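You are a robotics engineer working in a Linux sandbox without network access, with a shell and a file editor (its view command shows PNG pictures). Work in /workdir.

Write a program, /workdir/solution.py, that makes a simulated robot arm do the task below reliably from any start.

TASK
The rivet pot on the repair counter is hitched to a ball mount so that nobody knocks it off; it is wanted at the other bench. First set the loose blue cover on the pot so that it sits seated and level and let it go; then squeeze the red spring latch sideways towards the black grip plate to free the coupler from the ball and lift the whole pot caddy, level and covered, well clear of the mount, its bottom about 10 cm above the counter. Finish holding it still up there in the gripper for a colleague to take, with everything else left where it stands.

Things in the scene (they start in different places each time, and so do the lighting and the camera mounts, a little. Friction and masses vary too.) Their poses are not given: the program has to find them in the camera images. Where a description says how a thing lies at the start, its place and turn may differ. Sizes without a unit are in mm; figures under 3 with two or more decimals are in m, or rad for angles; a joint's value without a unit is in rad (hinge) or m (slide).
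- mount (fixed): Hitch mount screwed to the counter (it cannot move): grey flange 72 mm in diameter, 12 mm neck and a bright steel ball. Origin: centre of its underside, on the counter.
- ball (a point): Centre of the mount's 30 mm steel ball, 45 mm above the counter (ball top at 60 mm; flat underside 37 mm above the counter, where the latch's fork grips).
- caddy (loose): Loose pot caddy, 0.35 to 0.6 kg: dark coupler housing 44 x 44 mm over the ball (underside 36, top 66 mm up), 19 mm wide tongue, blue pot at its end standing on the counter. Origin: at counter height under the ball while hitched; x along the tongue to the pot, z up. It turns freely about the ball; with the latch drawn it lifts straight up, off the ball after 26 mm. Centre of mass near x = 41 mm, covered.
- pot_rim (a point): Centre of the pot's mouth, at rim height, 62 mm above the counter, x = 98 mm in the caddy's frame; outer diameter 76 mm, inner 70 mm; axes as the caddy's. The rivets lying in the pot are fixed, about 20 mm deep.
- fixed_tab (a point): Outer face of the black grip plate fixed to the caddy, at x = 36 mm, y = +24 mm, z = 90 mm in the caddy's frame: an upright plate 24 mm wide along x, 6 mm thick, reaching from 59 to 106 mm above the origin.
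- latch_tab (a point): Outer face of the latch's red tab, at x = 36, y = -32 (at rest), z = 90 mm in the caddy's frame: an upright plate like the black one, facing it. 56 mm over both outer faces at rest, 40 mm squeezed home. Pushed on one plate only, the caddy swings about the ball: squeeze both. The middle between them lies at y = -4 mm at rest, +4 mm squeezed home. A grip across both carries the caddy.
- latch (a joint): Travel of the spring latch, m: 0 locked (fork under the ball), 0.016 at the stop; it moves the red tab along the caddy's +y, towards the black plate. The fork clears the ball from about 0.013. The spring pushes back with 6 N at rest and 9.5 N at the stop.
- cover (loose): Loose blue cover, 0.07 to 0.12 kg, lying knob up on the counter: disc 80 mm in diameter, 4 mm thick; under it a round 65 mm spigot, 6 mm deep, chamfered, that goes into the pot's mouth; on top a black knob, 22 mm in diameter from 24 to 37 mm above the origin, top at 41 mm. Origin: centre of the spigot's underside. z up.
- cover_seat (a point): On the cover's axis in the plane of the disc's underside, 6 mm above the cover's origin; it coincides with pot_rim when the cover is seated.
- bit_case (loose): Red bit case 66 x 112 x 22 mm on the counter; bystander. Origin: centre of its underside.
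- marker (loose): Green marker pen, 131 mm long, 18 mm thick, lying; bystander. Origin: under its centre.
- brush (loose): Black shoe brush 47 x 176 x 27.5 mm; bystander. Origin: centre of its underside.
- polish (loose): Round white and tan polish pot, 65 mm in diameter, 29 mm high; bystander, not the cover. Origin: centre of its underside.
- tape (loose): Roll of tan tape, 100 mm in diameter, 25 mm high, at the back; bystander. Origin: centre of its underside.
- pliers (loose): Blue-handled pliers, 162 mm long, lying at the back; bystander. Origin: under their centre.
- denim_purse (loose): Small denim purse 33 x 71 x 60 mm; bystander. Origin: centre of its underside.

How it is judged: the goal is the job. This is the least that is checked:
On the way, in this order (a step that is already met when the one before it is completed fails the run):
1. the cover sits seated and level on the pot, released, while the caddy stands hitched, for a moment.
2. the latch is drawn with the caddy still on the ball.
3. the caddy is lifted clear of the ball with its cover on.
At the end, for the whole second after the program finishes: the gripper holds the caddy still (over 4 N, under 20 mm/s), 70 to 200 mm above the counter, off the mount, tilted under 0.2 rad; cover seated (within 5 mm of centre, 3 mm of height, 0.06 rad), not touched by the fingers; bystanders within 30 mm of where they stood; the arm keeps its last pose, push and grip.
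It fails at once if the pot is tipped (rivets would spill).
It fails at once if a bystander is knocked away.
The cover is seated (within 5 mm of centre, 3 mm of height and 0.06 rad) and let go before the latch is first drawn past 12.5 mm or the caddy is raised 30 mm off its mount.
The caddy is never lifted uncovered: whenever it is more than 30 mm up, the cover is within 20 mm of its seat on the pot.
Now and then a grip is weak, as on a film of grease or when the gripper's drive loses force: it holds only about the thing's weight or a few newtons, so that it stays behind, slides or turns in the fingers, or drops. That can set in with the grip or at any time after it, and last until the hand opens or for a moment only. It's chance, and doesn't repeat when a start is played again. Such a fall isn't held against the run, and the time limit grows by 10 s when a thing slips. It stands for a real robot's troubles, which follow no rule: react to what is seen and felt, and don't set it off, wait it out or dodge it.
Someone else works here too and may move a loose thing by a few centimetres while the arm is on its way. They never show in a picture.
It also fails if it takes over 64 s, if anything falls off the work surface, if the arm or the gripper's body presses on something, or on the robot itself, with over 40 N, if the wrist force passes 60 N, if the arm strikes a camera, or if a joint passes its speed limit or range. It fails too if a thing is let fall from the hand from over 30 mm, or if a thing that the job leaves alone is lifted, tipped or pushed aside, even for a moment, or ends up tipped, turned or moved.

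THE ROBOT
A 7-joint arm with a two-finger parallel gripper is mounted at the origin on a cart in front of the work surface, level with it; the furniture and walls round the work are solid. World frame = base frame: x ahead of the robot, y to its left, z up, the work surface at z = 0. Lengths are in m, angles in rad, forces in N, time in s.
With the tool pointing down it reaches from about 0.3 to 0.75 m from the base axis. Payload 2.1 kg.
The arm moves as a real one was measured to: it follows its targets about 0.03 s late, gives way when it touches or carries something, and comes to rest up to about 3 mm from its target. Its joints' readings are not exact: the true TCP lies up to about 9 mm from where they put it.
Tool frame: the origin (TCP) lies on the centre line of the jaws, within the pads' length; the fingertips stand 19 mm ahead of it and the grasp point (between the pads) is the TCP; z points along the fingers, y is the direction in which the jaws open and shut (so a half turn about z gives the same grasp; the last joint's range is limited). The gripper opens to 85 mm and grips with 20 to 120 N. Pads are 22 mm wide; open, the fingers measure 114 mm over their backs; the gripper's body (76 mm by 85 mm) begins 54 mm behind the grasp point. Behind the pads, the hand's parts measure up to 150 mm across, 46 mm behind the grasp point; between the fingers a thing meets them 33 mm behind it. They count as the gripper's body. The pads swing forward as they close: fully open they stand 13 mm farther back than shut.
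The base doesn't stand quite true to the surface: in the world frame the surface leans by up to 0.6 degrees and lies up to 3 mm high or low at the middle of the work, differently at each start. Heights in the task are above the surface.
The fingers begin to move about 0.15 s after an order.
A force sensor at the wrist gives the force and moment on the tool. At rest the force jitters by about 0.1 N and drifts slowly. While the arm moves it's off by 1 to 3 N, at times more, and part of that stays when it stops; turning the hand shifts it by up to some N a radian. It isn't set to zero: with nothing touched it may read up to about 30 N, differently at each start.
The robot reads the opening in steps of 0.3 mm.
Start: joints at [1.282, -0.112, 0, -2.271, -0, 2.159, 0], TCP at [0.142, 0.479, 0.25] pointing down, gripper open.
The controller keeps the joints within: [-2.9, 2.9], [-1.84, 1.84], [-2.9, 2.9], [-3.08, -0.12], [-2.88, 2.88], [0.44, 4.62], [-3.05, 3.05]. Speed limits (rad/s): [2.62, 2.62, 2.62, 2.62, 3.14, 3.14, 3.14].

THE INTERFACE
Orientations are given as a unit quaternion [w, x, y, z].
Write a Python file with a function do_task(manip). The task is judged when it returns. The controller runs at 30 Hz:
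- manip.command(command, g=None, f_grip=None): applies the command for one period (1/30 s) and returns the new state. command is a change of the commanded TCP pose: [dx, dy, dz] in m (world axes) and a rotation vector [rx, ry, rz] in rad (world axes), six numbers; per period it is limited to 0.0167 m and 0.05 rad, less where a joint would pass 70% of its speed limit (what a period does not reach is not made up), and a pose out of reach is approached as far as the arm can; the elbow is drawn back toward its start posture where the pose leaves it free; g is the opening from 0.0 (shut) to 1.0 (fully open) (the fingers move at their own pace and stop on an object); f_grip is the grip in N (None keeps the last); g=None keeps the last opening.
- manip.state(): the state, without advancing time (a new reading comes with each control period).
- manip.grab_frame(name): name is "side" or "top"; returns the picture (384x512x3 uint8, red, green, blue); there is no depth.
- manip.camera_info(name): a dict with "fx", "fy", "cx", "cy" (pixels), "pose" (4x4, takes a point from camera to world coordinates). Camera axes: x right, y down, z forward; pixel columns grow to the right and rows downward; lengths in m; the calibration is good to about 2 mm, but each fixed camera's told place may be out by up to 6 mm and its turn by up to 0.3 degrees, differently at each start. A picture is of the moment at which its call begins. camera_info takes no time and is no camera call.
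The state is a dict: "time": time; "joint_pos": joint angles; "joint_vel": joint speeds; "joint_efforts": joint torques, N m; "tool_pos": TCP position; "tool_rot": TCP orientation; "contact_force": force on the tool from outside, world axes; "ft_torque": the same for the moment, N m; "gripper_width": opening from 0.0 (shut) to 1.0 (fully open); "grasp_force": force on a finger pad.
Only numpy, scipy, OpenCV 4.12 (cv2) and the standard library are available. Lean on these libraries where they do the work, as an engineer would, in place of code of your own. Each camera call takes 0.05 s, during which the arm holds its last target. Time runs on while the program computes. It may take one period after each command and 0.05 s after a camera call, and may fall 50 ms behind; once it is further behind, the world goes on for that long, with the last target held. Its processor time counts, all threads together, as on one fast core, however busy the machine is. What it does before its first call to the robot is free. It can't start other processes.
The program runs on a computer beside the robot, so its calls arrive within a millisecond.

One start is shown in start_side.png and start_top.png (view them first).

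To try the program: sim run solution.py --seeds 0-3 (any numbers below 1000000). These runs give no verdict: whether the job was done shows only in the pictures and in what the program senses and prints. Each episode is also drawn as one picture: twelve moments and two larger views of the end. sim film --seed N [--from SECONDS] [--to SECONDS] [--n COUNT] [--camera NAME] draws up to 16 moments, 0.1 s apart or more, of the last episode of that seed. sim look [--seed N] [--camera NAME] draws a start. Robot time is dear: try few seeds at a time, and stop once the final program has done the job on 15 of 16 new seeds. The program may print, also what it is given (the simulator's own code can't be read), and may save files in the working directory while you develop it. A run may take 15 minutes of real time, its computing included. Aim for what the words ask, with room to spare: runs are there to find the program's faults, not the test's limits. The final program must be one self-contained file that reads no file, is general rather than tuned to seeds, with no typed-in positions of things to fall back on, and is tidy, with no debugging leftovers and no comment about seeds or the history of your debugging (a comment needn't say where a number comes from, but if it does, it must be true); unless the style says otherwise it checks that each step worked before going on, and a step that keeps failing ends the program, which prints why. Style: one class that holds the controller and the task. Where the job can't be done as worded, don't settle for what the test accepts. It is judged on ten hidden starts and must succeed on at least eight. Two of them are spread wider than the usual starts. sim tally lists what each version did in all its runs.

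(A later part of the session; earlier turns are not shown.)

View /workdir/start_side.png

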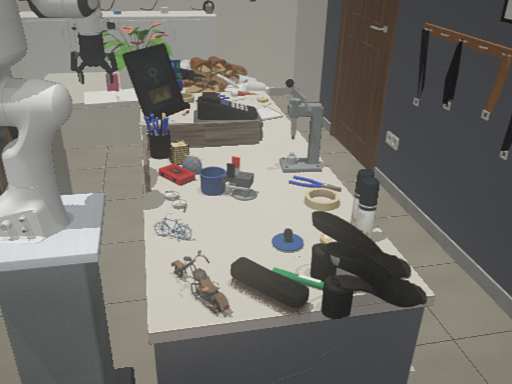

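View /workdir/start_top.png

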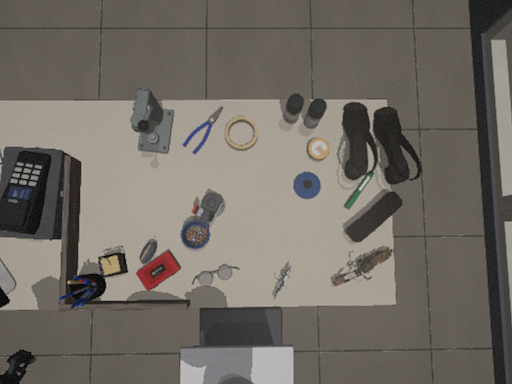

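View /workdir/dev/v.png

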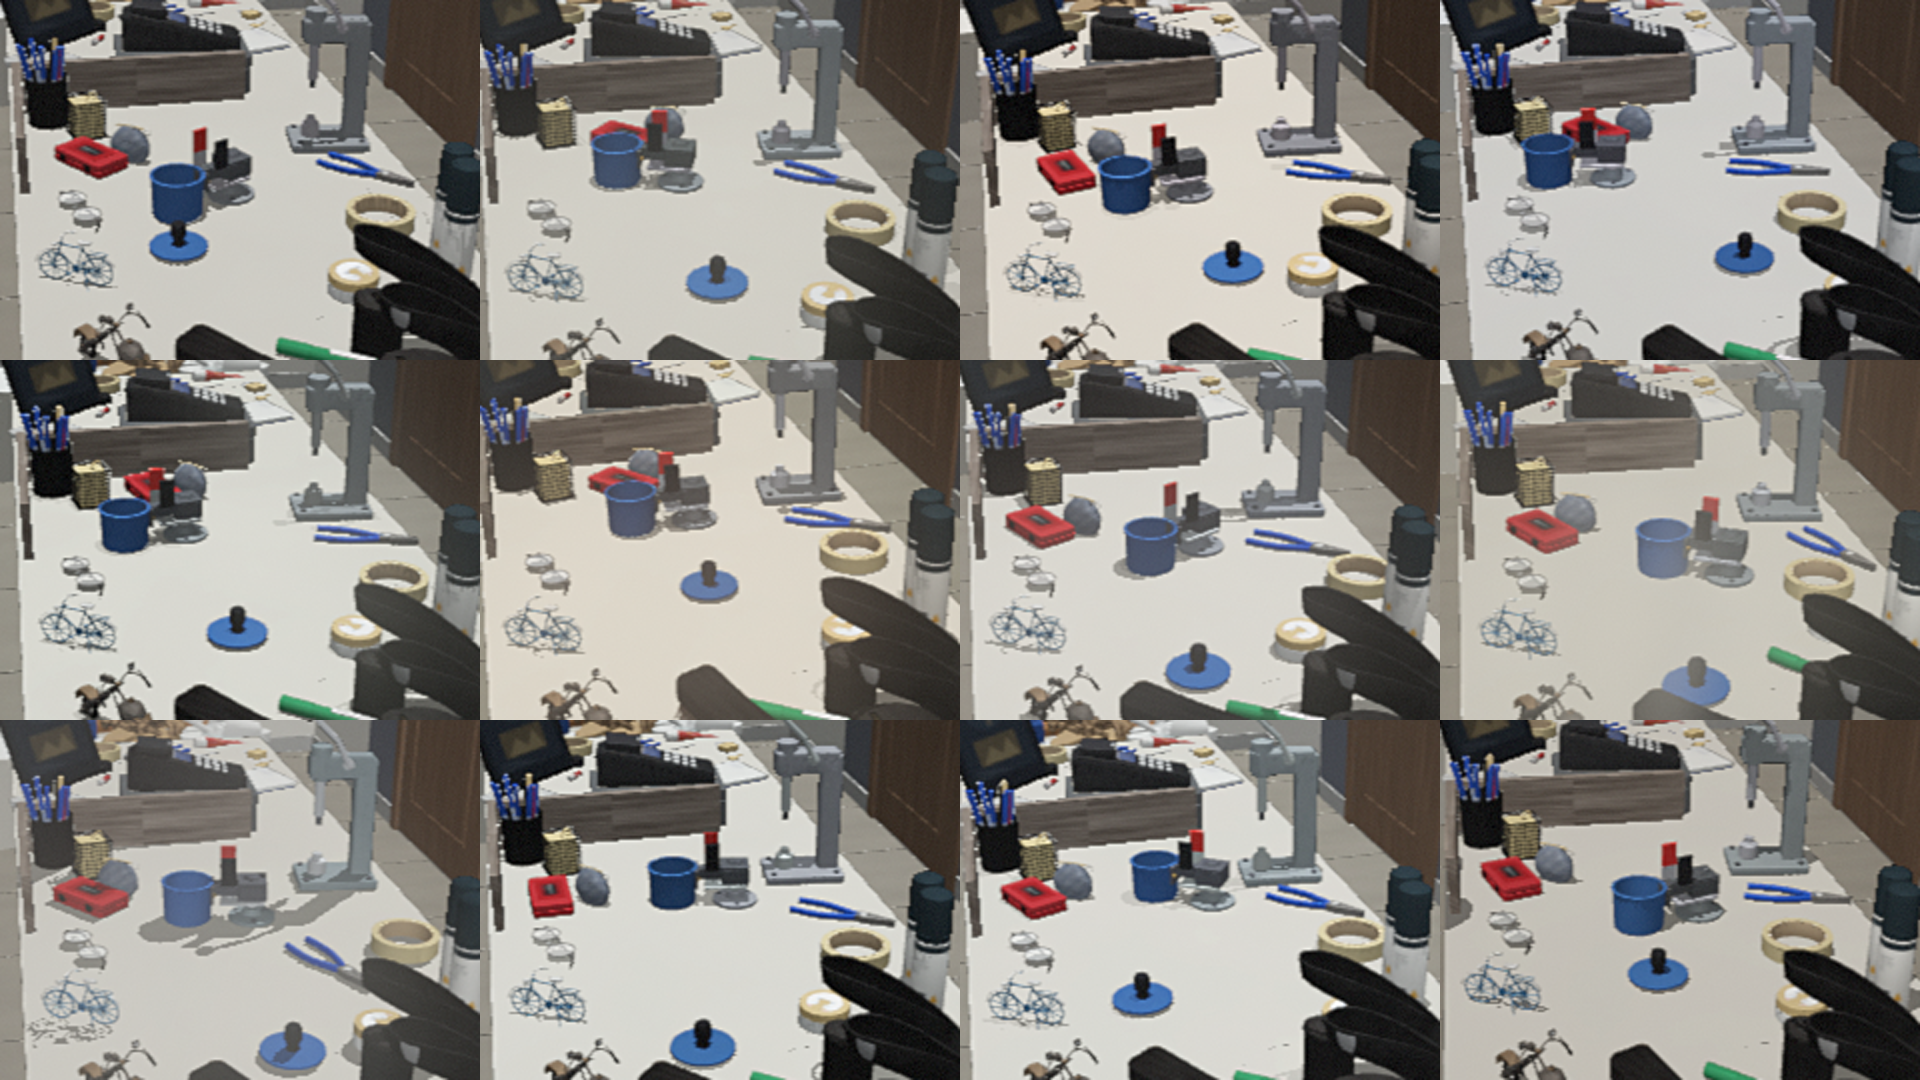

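```bash
cd /workdir; cat > dev/v2.py <<'E'
import pickle,glob,cv2,numpy as np
rows=[]
for f,(a,b) in zip(sorted(glob.glob('dev/start_*.pkl')),[((175,180),(180,150)),((150,150),(205,132))]):
    d=pickle.load(open(f,'rb'))
    t=np.mean(d['top'],0).astype(np.uint8); s=np.mean(d['side'],0).astype(np.uint8)
    rows.append(np.hstack([cv2.resize(t[a[1]:a[1]+72,a[0]:a[0]+60],None,fx=10,fy=10,interpolation=0),cv2.resize(s[b[1]:b[1]+72,b[0]:b[0]+80],None,fx=10,fy=10,interpolation=0)]))
cv2.imwrite('dev/v.png',np.vstack(rows)[:,:,::-1])
E
python3 dev/v2.py
```

View /workdir/dev/v.png

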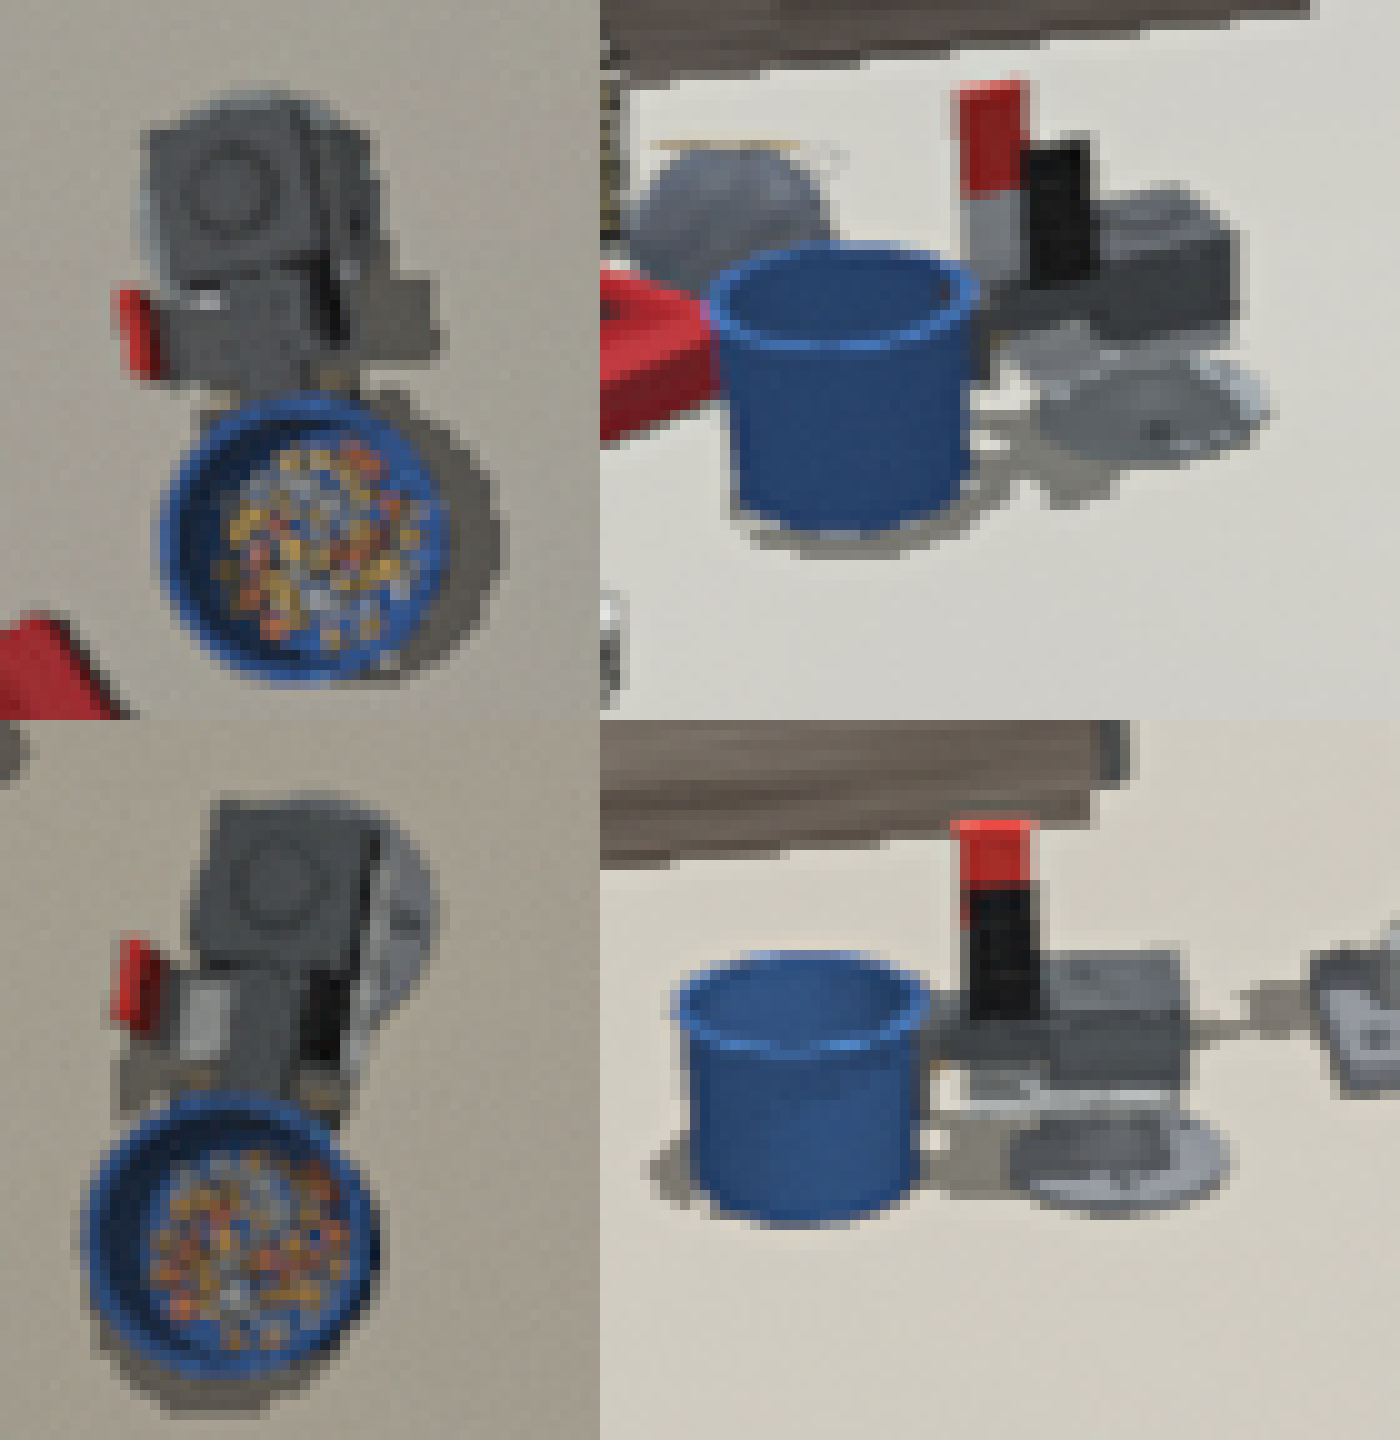

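```bash
cd /workdir; cat > dev/per.py <<'E'
import numpy as np, cv2
from scipy.ndimage import map_coordinates
from scipy.optimize import least_squares
def project(cam,P):
    T=cam['pose']; q=(np.asarray(P)-T[:3,3])@T[:3,:3]
    return np.stack([cam['fx']*q[...,0]/q[...,2]+cam['cx'],cam['fy']*q[...,1]/q[...,2]+cam['cy']],-1)
def unproject(cam,uv,z):
    T=cam['pose']; d=T[:3,:3]@[(uv[0]-cam['cx'])/cam['fx'],(uv[1]-cam['cy'])/cam['fy'],1]
    return T[:3,3]+d*(z-T[2,3])/d[2]
def blue(im):
    im=im.astype(np.float32); return im[...,2]-im[...,0]
def circle(r,z,n=72):
    a=np.arange(n)*2*np.pi/n
    return np.c_[r*np.cos(a),r*np.sin(a),np.full(n,z)]
COVER=np.vstack([circle(.04,0),circle(.04,.004)])
RIM=np.vstack([circle(.038,0),circle(.038,-.003)])
POT=np.vstack([RIM,circle(.035,-.062)])
def outline(cam,shape,p):
    uv=project(cam,shape+p)
    idx=cv2.convexHull(uv.astype(np.float32),returnPoints=False)[:,0]
    h=uv[idx]
    t1=np.roll(h,-1,0)-h; t0=h-np.roll(h,1,0)
    t=t1/np.linalg.norm(t1,axis=1,keepdims=True)+t0/np.linalg.norm(t0,axis=1,keepdims=True)
    n=np.c_[t[:,1],-t[:,0]]; n/=np.linalg.norm(n,axis=1,keepdims=True)
    n*=np.sign(np.sum(n*(h-h.mean(0))))
    return idx,h,n
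def edges(b,h,n,reach):
    s=np.arange(-reach-1,reach+1.01,.25)
    pts=h[:,None]+n[:,None]*s[None,:,None]
    prof=map_coordinates(b,[pts[...,1],pts[...,0]],order=1)
    drop=prof[:,:-8]-prof[:,8:]; sc=s[4:-4]
    k=drop.argmax(1); peak=drop.max(1)
    w=np.clip(drop-.5*peak[:,None],0,None)*(np.abs(sc[None]-sc[k][:,None])<1.6)
    off=(w*sc).sum(1)/(w.sum(1)+1e-9)
    return off,peak,(k>0)&(k<len(sc)-1)&(peak>25)
def fit(cam,b,shape,p,reaches=(4,2,2),dbg=False):
    p=np.array(p,float)
    for reach in reaches:
        idx,h,n=outline(cam,shape,p)
        off,peak,ok=edges(b,h,n,reach)
        e=h+n*off[:,None]
        f=lambda x:np.sum((project(cam,shape[idx[ok]]+[x[0],x[1],p[2]])-e[ok])*n[ok],1)
        r=least_squares(f,p[:2],loss='cauchy',f_scale=.4,x_scale=.003)
        p[:2]=r.x
    if dbg: return p,e[ok],r.fun,n[ok]
    return p
def find(cam,im):
    b=blue(im); m=(b>25).astype(np.float32); out={}
    yy,xx=np.mgrid[-20:21,-20:21]; rr=np.hypot(xx,yy)
    for name,z in(('cover',.008),('pot',.062)):
        mm=(cam['pose'][2,3]-z)/cam['fx']
        ring=lambda a,c:(lambda k:cv2.filter2D(m,-1,k/k.sum()))(((rr*mm>a)&(rr*mm<c)).astype(np.float32))
        sc=ring(.031,.038)-ring(.043,.05)+(ring(.016,.026)-1 if name=='cover' else -np.clip(ring(0,.022)-.5,0,1)*3)
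        _,v,_,loc=cv2.minMaxLoc(sc); out[name]=(unproject(cam,loc,z),v)
    return out
if __name__=='__main__':
    import pickle,glob,time
    np.set_printoptions(precision=4,suppress=True)
    for f in sorted(glob.glob('dev/start_*.pkl')):
        d=pickle.load(open(f,'rb'))
        t=time.time();o=find(d['top_info'],d['top'][0]);print(o,time.time()-t)
        for name,shape,z in(('cover',COVER,.006),('pot',RIM,.062),('pot',POT,.062)):
            for c in('top','side'):
              for k in range(2):
                p=o[name][0].copy();p[2]=z
                t=time.time()
                p,e,r,n=fit(d[c+'_info'],blue(d[c][k]),shape,p,dbg=True)
                print(name,len(shape),c,p,len(e),'res',np.median(r).round(2),np.std(r).round(2),round(time.time()-t,3))
E
python3 dev/per.py
```

```text
{'cover': (array([ 0.5592, -0.1871,  0.008 ]), 0.9795917868614197), 'pot': (array([0.4619, 0.1154, 0.062 ]), 0.9182692766189575)} 0.32607316970825195
cover 144 top [ 0.5607 -0.1858  0.006 ] 74 res 0.32 0.08 0.016
cover 144 top [ 0.5607 -0.1858  0.006 ] 74 res 0.32 0.08 0.019
cover 144 side [ 0.5564 -0.1832  0.006 ] 69 res 0.42 0.39 0.025
cover 144 side [ 0.5564 -0.1832  0.006 ] 69 res 0.41 0.39 0.026
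pot 144 top [0.4625 0.1169 0.062 ] 74 res -0.63 0.5 0.021
pot 144 top [0.4626 0.1169 0.062 ] 74 res -0.66 0.51 0.018
pot 144 side [0.4538 0.1237 0.062 ] 71 res -0.28 0.39 0.027
pot 144 side [0.4538 0.1237 0.062 ] 71 res -0.29 0.4 0.027
pot 216 top [0.4624 0.1168 0.062 ] 76 res -0.34 0.47 0.016
pot 216 top [0.4625 0.1168 0.062 ] 76 res -0.34 0.48 0.017
pot 216 side [0.4548 0.1252 0.062 ] 76 res -0.11 0.33 0.017
pot 216 side [0.4548 0.1252 0.062 ] 76 res -0.12 0.33 0.017
{'cover': (array([ 0.5684, -0.1436,  0.008 ]), 0.9946808218955994), 'pot': (array([0.5224, 0.1878, 0.062 ]), 0.9166666865348816)} 0.360429048538208
cover 144 top [ 0.5694 -0.1438  0.006 ] 74 res 0.31 0.09 0.012
cover 144 top [ 0.5694 -0.1438  0.006 ] 74 res 0.31 0.09 0.01
cover 144 side [ 0.5741 -0.1585  0.006 ] 61 res 0.55 0.4 0.022
cover 144 side [ 0.5741 -0.1585  0.006 ] 61 res 0.56 0.4 0.024
pot 144 top [0.5214 0.188  0.062 ] 74 res -0.79 0.56 0.016
pot 144 top [0.5215 0.1879 0.062 ] 74 res -0.79 0.55 0.013
pot 144 side [0.5297 0.1723 0.062 ] 67 res -0.06 0.19 0.016
pot 144 side [0.5296 0.1723 0.062 ] 67 res -0.06 0.19 0.015
pot 216 top [0.5227 0.1924 0.062 ] 76 res -0.2 0.43 0.018
pot 216 top [0.5228 0.1924 0.062 ] 76 res -0.22 0.43 0.016
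pot 216 side [0.5299 0.1772 0.062 ] 76 res 0.27 0.25 0.018
pot 216 side [0.5299 0.1771 0.062 ] 76 res 0.26 0.25 0.026
```

```bash
cd /workdir; cat > dev/t1.py <<'E'
import sys; sys.path.insert(0,'dev')
from per import *
import pickle,glob
np.set_printoptions(precision=4,suppress=True,linewidth=200)
rows=[]
POT2=np.vstack([circle(.040,0),circle(.040,-.003),circle(.036,-.060)])
for f in sorted(glob.glob('dev/start_*.pkl')):
    d=pickle.load(open(f,'rb'));o=find(d['top_info'],d['top'][0]);row=[]
    for name,shape,z in(('cover',COVER,.006),('pot',POT2,.062)):
        for c in('top','side'):
            p=o[name][0].copy();p[2]=z;cam=d[c+'_info'];b=blue(d[c][0])
            p,e,r,n=fit(cam,b,shape,p,dbg=True);print(name,c,p,np.median(r),np.std(r))
            u=np.round(project(cam,p)).astype(int)-20
            im=cv2.resize(d[c][0][u[1]:u[1]+48,u[0]:u[0]+40],None,fx=12,fy=12,interpolation=0)
            g=lambda q:tuple(np.round((q-u+.5)*12).astype(int).tolist())
            for q in e: cv2.circle(im,g(q),2,(255,255,0),-1)
            for q in project(cam,shape+p): cv2.circle(im,g(q),1,(255,0,0),-1)
            row.append(im)
            if name=='pot' and c=='top': print(d[c][0][u[1]+20,u[0]:u[0]+40].T)
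    rows.append(np.hstack(row))
cv2.imwrite('dev/v.png',np.vstack(rows)[:,:,::-1])
E
python3 dev/t1.py
```

View /workdir/dev/v.png

```text
cover top [ 0.5607 -0.1858  0.006 ] 0.3169724463310367 0.07556315350379078
cover side [ 0.5564 -0.1832  0.006 ] 0.4206213108439691 0.39174718013745274
pot top [0.4607 0.1166 0.062 ] 0.08810154149864625 0.13211783961702814
[[165 163 163 165 173 131  65  42  26  29  27  18  66 145 136  74  79 118 134 103  77 105 100  71  99 133 133 114  79  91 139 131  72  48  56  76  87  87  84  83]
 [162 158 161 160 167 135  93  69  39  35  45  41  60 121 115  75  79  90 104  97  89 112 102  74  94 114 104  79  57  86 117 107  77  80  72  78  83  83  81  80]
 [151 150 151 150 155 145 143 109  58  57  67  69  60  69  72  80  97  92  81 101 119 124 107  97  93  74  63  59  58  71  72  60  99 132 101  68  77  80  78  76]]
pot side [0.455  0.1224 0.062 ] -0.057143997700746435 0.2788491882817868
cover top [ 0.5694 -0.1438  0.006 ] 0.3058574534662385 0.08937811656536677
cover side [ 0.5741 -0.1585  0.006 ] 0.5506443698713711 0.40148289687524075
pot top [0.5227 0.1908 0.062 ] 0.21525633753302714 0.36610818386480026
[[159 164 162 163 165 144  87  35  30  29  27  30  48  88 113  95  77 102  80 131 154 104  63  90  84  69  98 111  80  18 117 142 104  57  34  30 131 168 162 163]
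 [156 158 155 157 159 140  97  61  41  41  40  43  59  86  97  85  67  76  78 108 120  96  83  94  88  83  96  93  74  51  81  87  77  77  61  43 129 162 154 154]
 [141 144 141 144 144 131 120 101  63  61  58  62  79  93  75  75  76  70 103 104  74  96 111 104  87  98 103  78  75  92  86  56  64 112  99  59 119 149 143 142]]
pot side [0.53  0.174 0.062] 0.39257072365713597 0.19609464411716374
```

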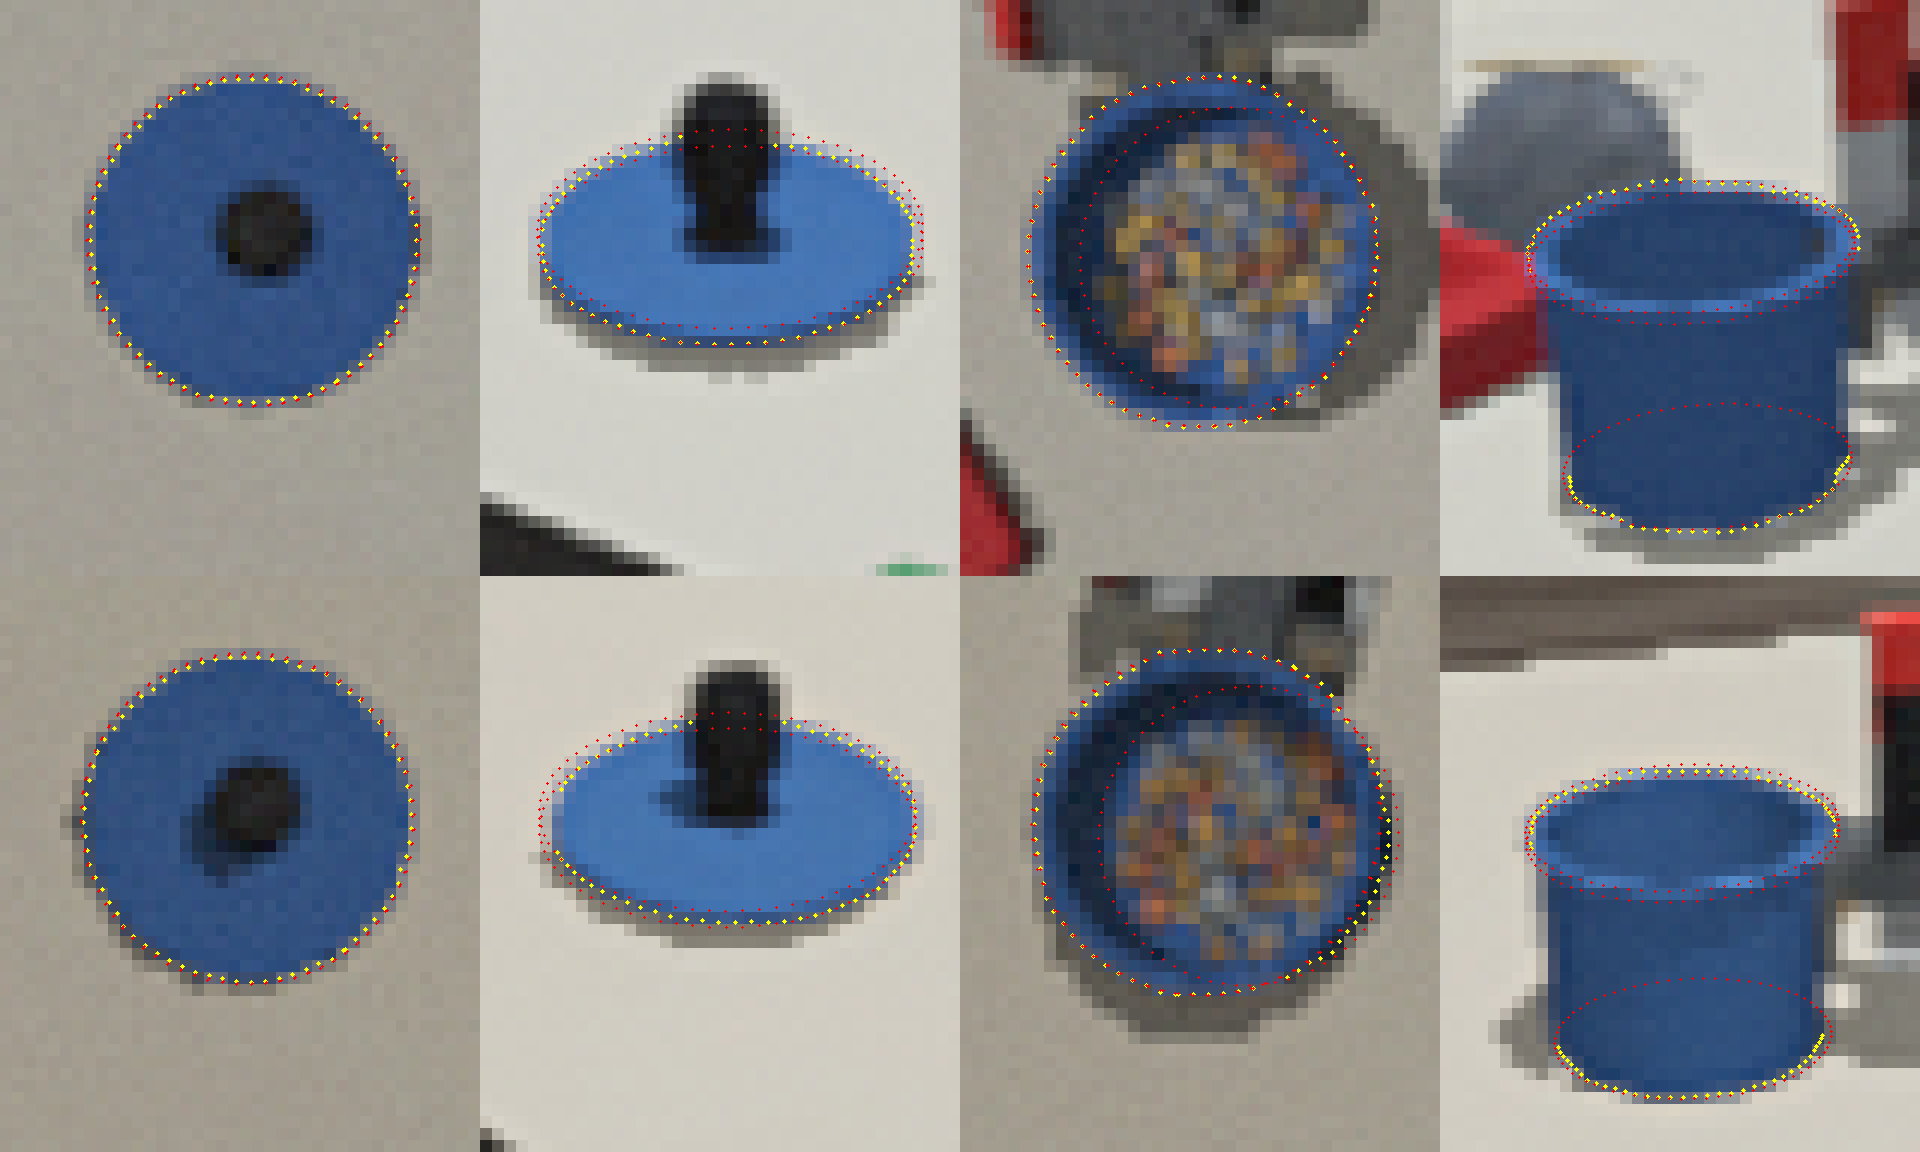

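```bash
cd /workdir; cat > dev/ex_body.py <<'E'
from scipy.spatial.transform import Rotation as Rot
import pickle
def down(h,tilt=0):
    return Rot.from_euler('z',h)*Rot.from_euler('y',tilt)*Rot.from_euler('x',np.pi)
class X:
    def __init__(s,m):
        s.m=m; s.s=m.state(); s.p=s.s['tool_pos'].copy(); s.R=Rot.from_quat(s.s['tool_rot'],scalar_first=True); s.log=[]; s.fr={}; s.tag=''
    def step(s,p=None,R=None,g=None,f=None):
        p=s.p if p is None else p; R=s.R if R is None else R
        s.s=s.m.command(np.r_[p-s.p,(R*s.R.inv()).as_rotvec()],g,f); s.p=np.array(p); s.R=R
        s.log.append(dict(s.s,cmd=s.p.copy(),tag=s.tag))
    def move(s,p,R=None,v=.3,g=None):
        R=s.R if R is None else R; p0=s.p.copy();R0=s.R; rv=(R*R0.inv()).as_rotvec();p=np.array(p)
        d=np.linalg.norm(p-p0)
        n=int(30*max(1.57*d/v,1.57*np.linalg.norm(rv)/1.2,np.sqrt(d*5/1.5)))+1
        for i in range(1,n+1):
            a=.5-.5*np.cos(np.pi*i/n); s.step(p0+a*(p-p0),Rot.from_rotvec(a*rv)*R0,g)
    def wait(s,t,g=None,f=None):
        for i in range(int(t*30)): s.step(g=g,f=f)
    def snap(s,name):
        s.wait(.2); s.fr[name]=dict(top=s.m.grab_frame('top'),side=s.m.grab_frame('side'),state=s.m.state())
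        print(name,round(s.s['time'],2),s.p,s.s['tool_pos']-s.p,s.s['contact_force'],s.s['ft_torque'],s.s['gripper_width'],s.s['grasp_force'])
    def touch(s,depth,v=.02,f=3):
        s.wait(.2); f0=np.mean([l['contact_force'] for l in s.log[-4:]],0)
        for i in range(int(depth/v*30)):
            s.step(s.p-[0,0,v/30])
            if s.s['contact_force'][2]-f0[2]>f: print('touch',s.s['tool_pos'],s.p); return True
def do_task(m):
    np.set_printoptions(precision=4,suppress=True,linewidth=200)
    x=X(m); cams={c:m.camera_info(c) for c in('top','side')}
    x.snap('start'); im=x.fr['start']['top']; o=find(cams['top'],im)
    c=fit(cams['top'],blue(im),COVER,np.r_[o['cover'][0][:2],.006]); pot=fit(cams['top'],blue(im),circle(.04,0),o['pot'][0])
    print(c,pot)
    x.move([.42,.15,.25],down(.4),v=.4); x.move([c[0],c[1],.12],down(0)); x.snap('above')
    x.move([c[0],c[1],.075],g=.55);x.wait(.3);x.snap('low')
    x.move([c[0],c[1],.085],down(0,-.3),g=0);x.wait(.6);x.snap('shut tilt')
    x.move([c[0],c[1],.075],down(0));x.snap('shut')
    x.move([c[0],c[1],.075],down(1.3),g=.55);x.snap('turned')
    x.move([c[0],c[1],.075],down(0))
    x.tag='touch';x.move([c[0],c[1],.042]);x.touch(.03);x.snap('touch')
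    x.move(x.p+[0,0,.006]);x.tag='grip';x.wait(.8,g=0,f=40);x.snap('grip')
    x.tag='touch2';x.move(x.p+[0,0,.004]);x.touch(.02);z0=x.s['tool_pos'][2]
    x.tag='lift';x.move(x.p+[0,0,.075]);x.snap('lift')
    x.move([pot[0],pot[1]-.1,x.p[2]]);x.snap('beside')
    x.move(x.p+[0,0,.01],down(0,-.35));x.snap('beside tilt')
    x.move(x.p,down(0))
    x.move([pot[0],pot[1],z0+.07]);x.snap('over')
    x.tag='seat';x.touch(.03);x.snap('seat');print(x.s['tool_pos'][2]-z0)
    x.wait(.6,g=.55);x.snap('released');x.move(x.p+[0,0,.07]);x.snap('up')
    x.move(x.p+[-.1,0,.03]);x.snap('back')
    x.move(x.p+[.05,.17,0.]);x.snap('left')
    pickle.dump(dict(fr=x.fr,log=x.log,cams=cams),open('/workdir/dev/ex.pkl','wb'))
E
(sed '/^if __name__/,$d' dev/per.py; cat dev/ex_body.py) > dev/ex.py; sim run dev/ex.py --seeds 0
cat > dev/sheet.py <<'E'
import pickle,cv2,numpy as np,sys
d=pickle.load(open('dev/ex.pkl','rb'))
for c,box in(('top',(100,300,130,370)),('side',(80,280,140,380))):
    ims=[]
    for k,f in d['fr'].items():
        im=cv2.resize(f[c][box[0]:box[1],box[2]:box[3]],None,fx=2,fy=2,interpolation=cv2.INTER_CUBIC)
        cv2.putText(im,k,(5,20),0,.7,(255,255,0),2);ims.append(im)
    ims=ims[1:]
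    while len(ims)%4: ims.append(ims[0]*0)
    cv2.imwrite('dev/%s.png'%c,np.vstack([np.hstack(ims[i:i+4]) for i in range(0,len(ims),4)])[:,:,::-1])
E
python3 dev/sheet.py
```

View /workdir/dev/top.png

View /workdir/dev/side.png

```text
seed 0: ran (25.07 s, 0.23 s of it while the program computed)
  peaks (forces smoothed over 0.04 s; joint_speed as a share of its limit): {'wrist_N': 7.1, 'joint_speed': 0.65}
  printed:
    start 0.2 [0.1421 0.4783 0.2497] [0. 0. 0.] [  6.8829  13.6724 -23.2114] [ 0.3679 -0.4375 -0.1569] 0.9993442622950818 0.0
    [ 0.5607 -0.1858  0.006 ] [0.4607 0.1163 0.062 ]
    above 4.47 [ 0.5607 -0.1858  0.12  ] [ 0.0001  0.0017 -0.0008] [  7.3818  13.5727 -23.5921] [ 0.2957 -0.2218 -0.039 ] 0.9993442622950818 0.0
    low 5.47 [ 0.5607 -0.1858  0.075 ] [-0.0003  0.0017 -0.0002] [  7.4454  13.3182 -22.9039] [ 0.2876 -0.231  -0.0352] 0.5508196721311475 0.0
    shut tilt 6.77 [ 0.5607 -0.1858  0.085 ] [0.0001 0.0011 0.0004] [  7.4277  13.2788 -22.9734] [0.2451 0.3975 0.1091] 0.0 0.0
    shut 7.47 [ 0.5607 -0.1858  0.075 ] [-0.0004  0.0006 -0.0012] [  6.7422  13.1018 -23.6349] [ 0.2557 -0.1642 -0.0521] 0.0 0.0
    turned 9.5 [ 0.5607 -0.1858  0.075 ] [-0.      0.001   0.0005] [  6.9084  13.9007 -23.1497] [ 0.3325 -0.4183 -0.1434] 0.5508196721311475 0.0
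    touch [ 0.5596 -0.1842  0.0327] [ 0.5607 -0.1858  0.0307]
    touch 12.63 [ 0.5607 -0.1858  0.0307] [-0.0005  0.0014  0.002 ] [  6.5436  13.7678 -18.4256] [ 0.239   0.0496 -0.0575] 0.5508196721311475 2.2354702281973005
    grip 13.9 [ 0.5607 -0.1858  0.0367] [0.0002 0.0011 0.0006] [  7.1294  13.058  -20.9023] [ 0.2119 -0.2029 -0.0313] 0.23606557377049175 39.31393858976662
    touch [ 0.5596 -0.1841  0.0372] [ 0.5607 -0.1858  0.036 ]
    lift 15.27 [ 0.5607 -0.1858  0.111 ] [-0.0011  0.0017 -0.0028] [  7.5711  13.2459 -25.3713] [ 0.2758 -0.2282 -0.0351] 0.23606557377049175 39.098151416983455
    beside 16.77 [0.4607 0.0163 0.111 ] [-0.0007  0.0003 -0.0002] [  7.2785  12.8799 -24.1733] [ 0.2574 -0.2391 -0.0475] 0.23606557377049175 39.09959350945428
    beside tilt 17.53 [0.4607 0.0163 0.121 ] [0.0003 0.0013 0.0006] [  8.4545  13.5477 -24.4406] [0.2229 0.4943 0.1264] 0.23606557377049175 39.106159082148224
    over 18.9 [0.4607 0.1163 0.1072] [-0.0001 -0.     -0.0005] [  8.0016  12.5685 -24.1993] [ 0.2218 -0.2831 -0.0515] 0.23606557377049175 39.106187510769814
    touch [0.4601 0.117  0.0995] [0.4607 0.1163 0.0985]
    seat 19.83 [0.4607 0.1163 0.0985] [-0.0002  0.0008  0.0011] [  6.7461  13.1246 -19.7684] [ 0.3332 -0.0514 -0.0258] 0.23606557377049175 39.46854083798826
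    0.0624074436562585
    released 20.73 [0.4607 0.1163 0.0985] [-0.0003  0.0005  0.0008] [  7.5786  13.4885 -22.9947] [ 0.3096 -0.2406 -0.0396] 0.5508196721311475 0.0
    up 21.53 [0.4607 0.1163 0.1685] [-0.0005  0.0002 -0.0012] [  7.1664  13.6478 -23.7955] [ 0.3016 -0.2404 -0.0395] 0.5508196721311475 0.0
    back 22.43 [0.3607 0.1163 0.1985] [-0.0007 -0.0001 -0.0003] [  8.0392  13.7921 -23.2717] [ 0.3112 -0.269  -0.0325] 0.5508196721311475 0.0
    left 23.67 [0.4107 0.2863 0.1985] [ 0.001   0.0011 -0.0001] [  7.0995  12.8432 -23.1358] [ 0.2621 -0.2549 -0.0412] 0.5508196721311475 0.0
seed 0 drawn, picture: /workdir/pics/film_3_0.png
1 run
```

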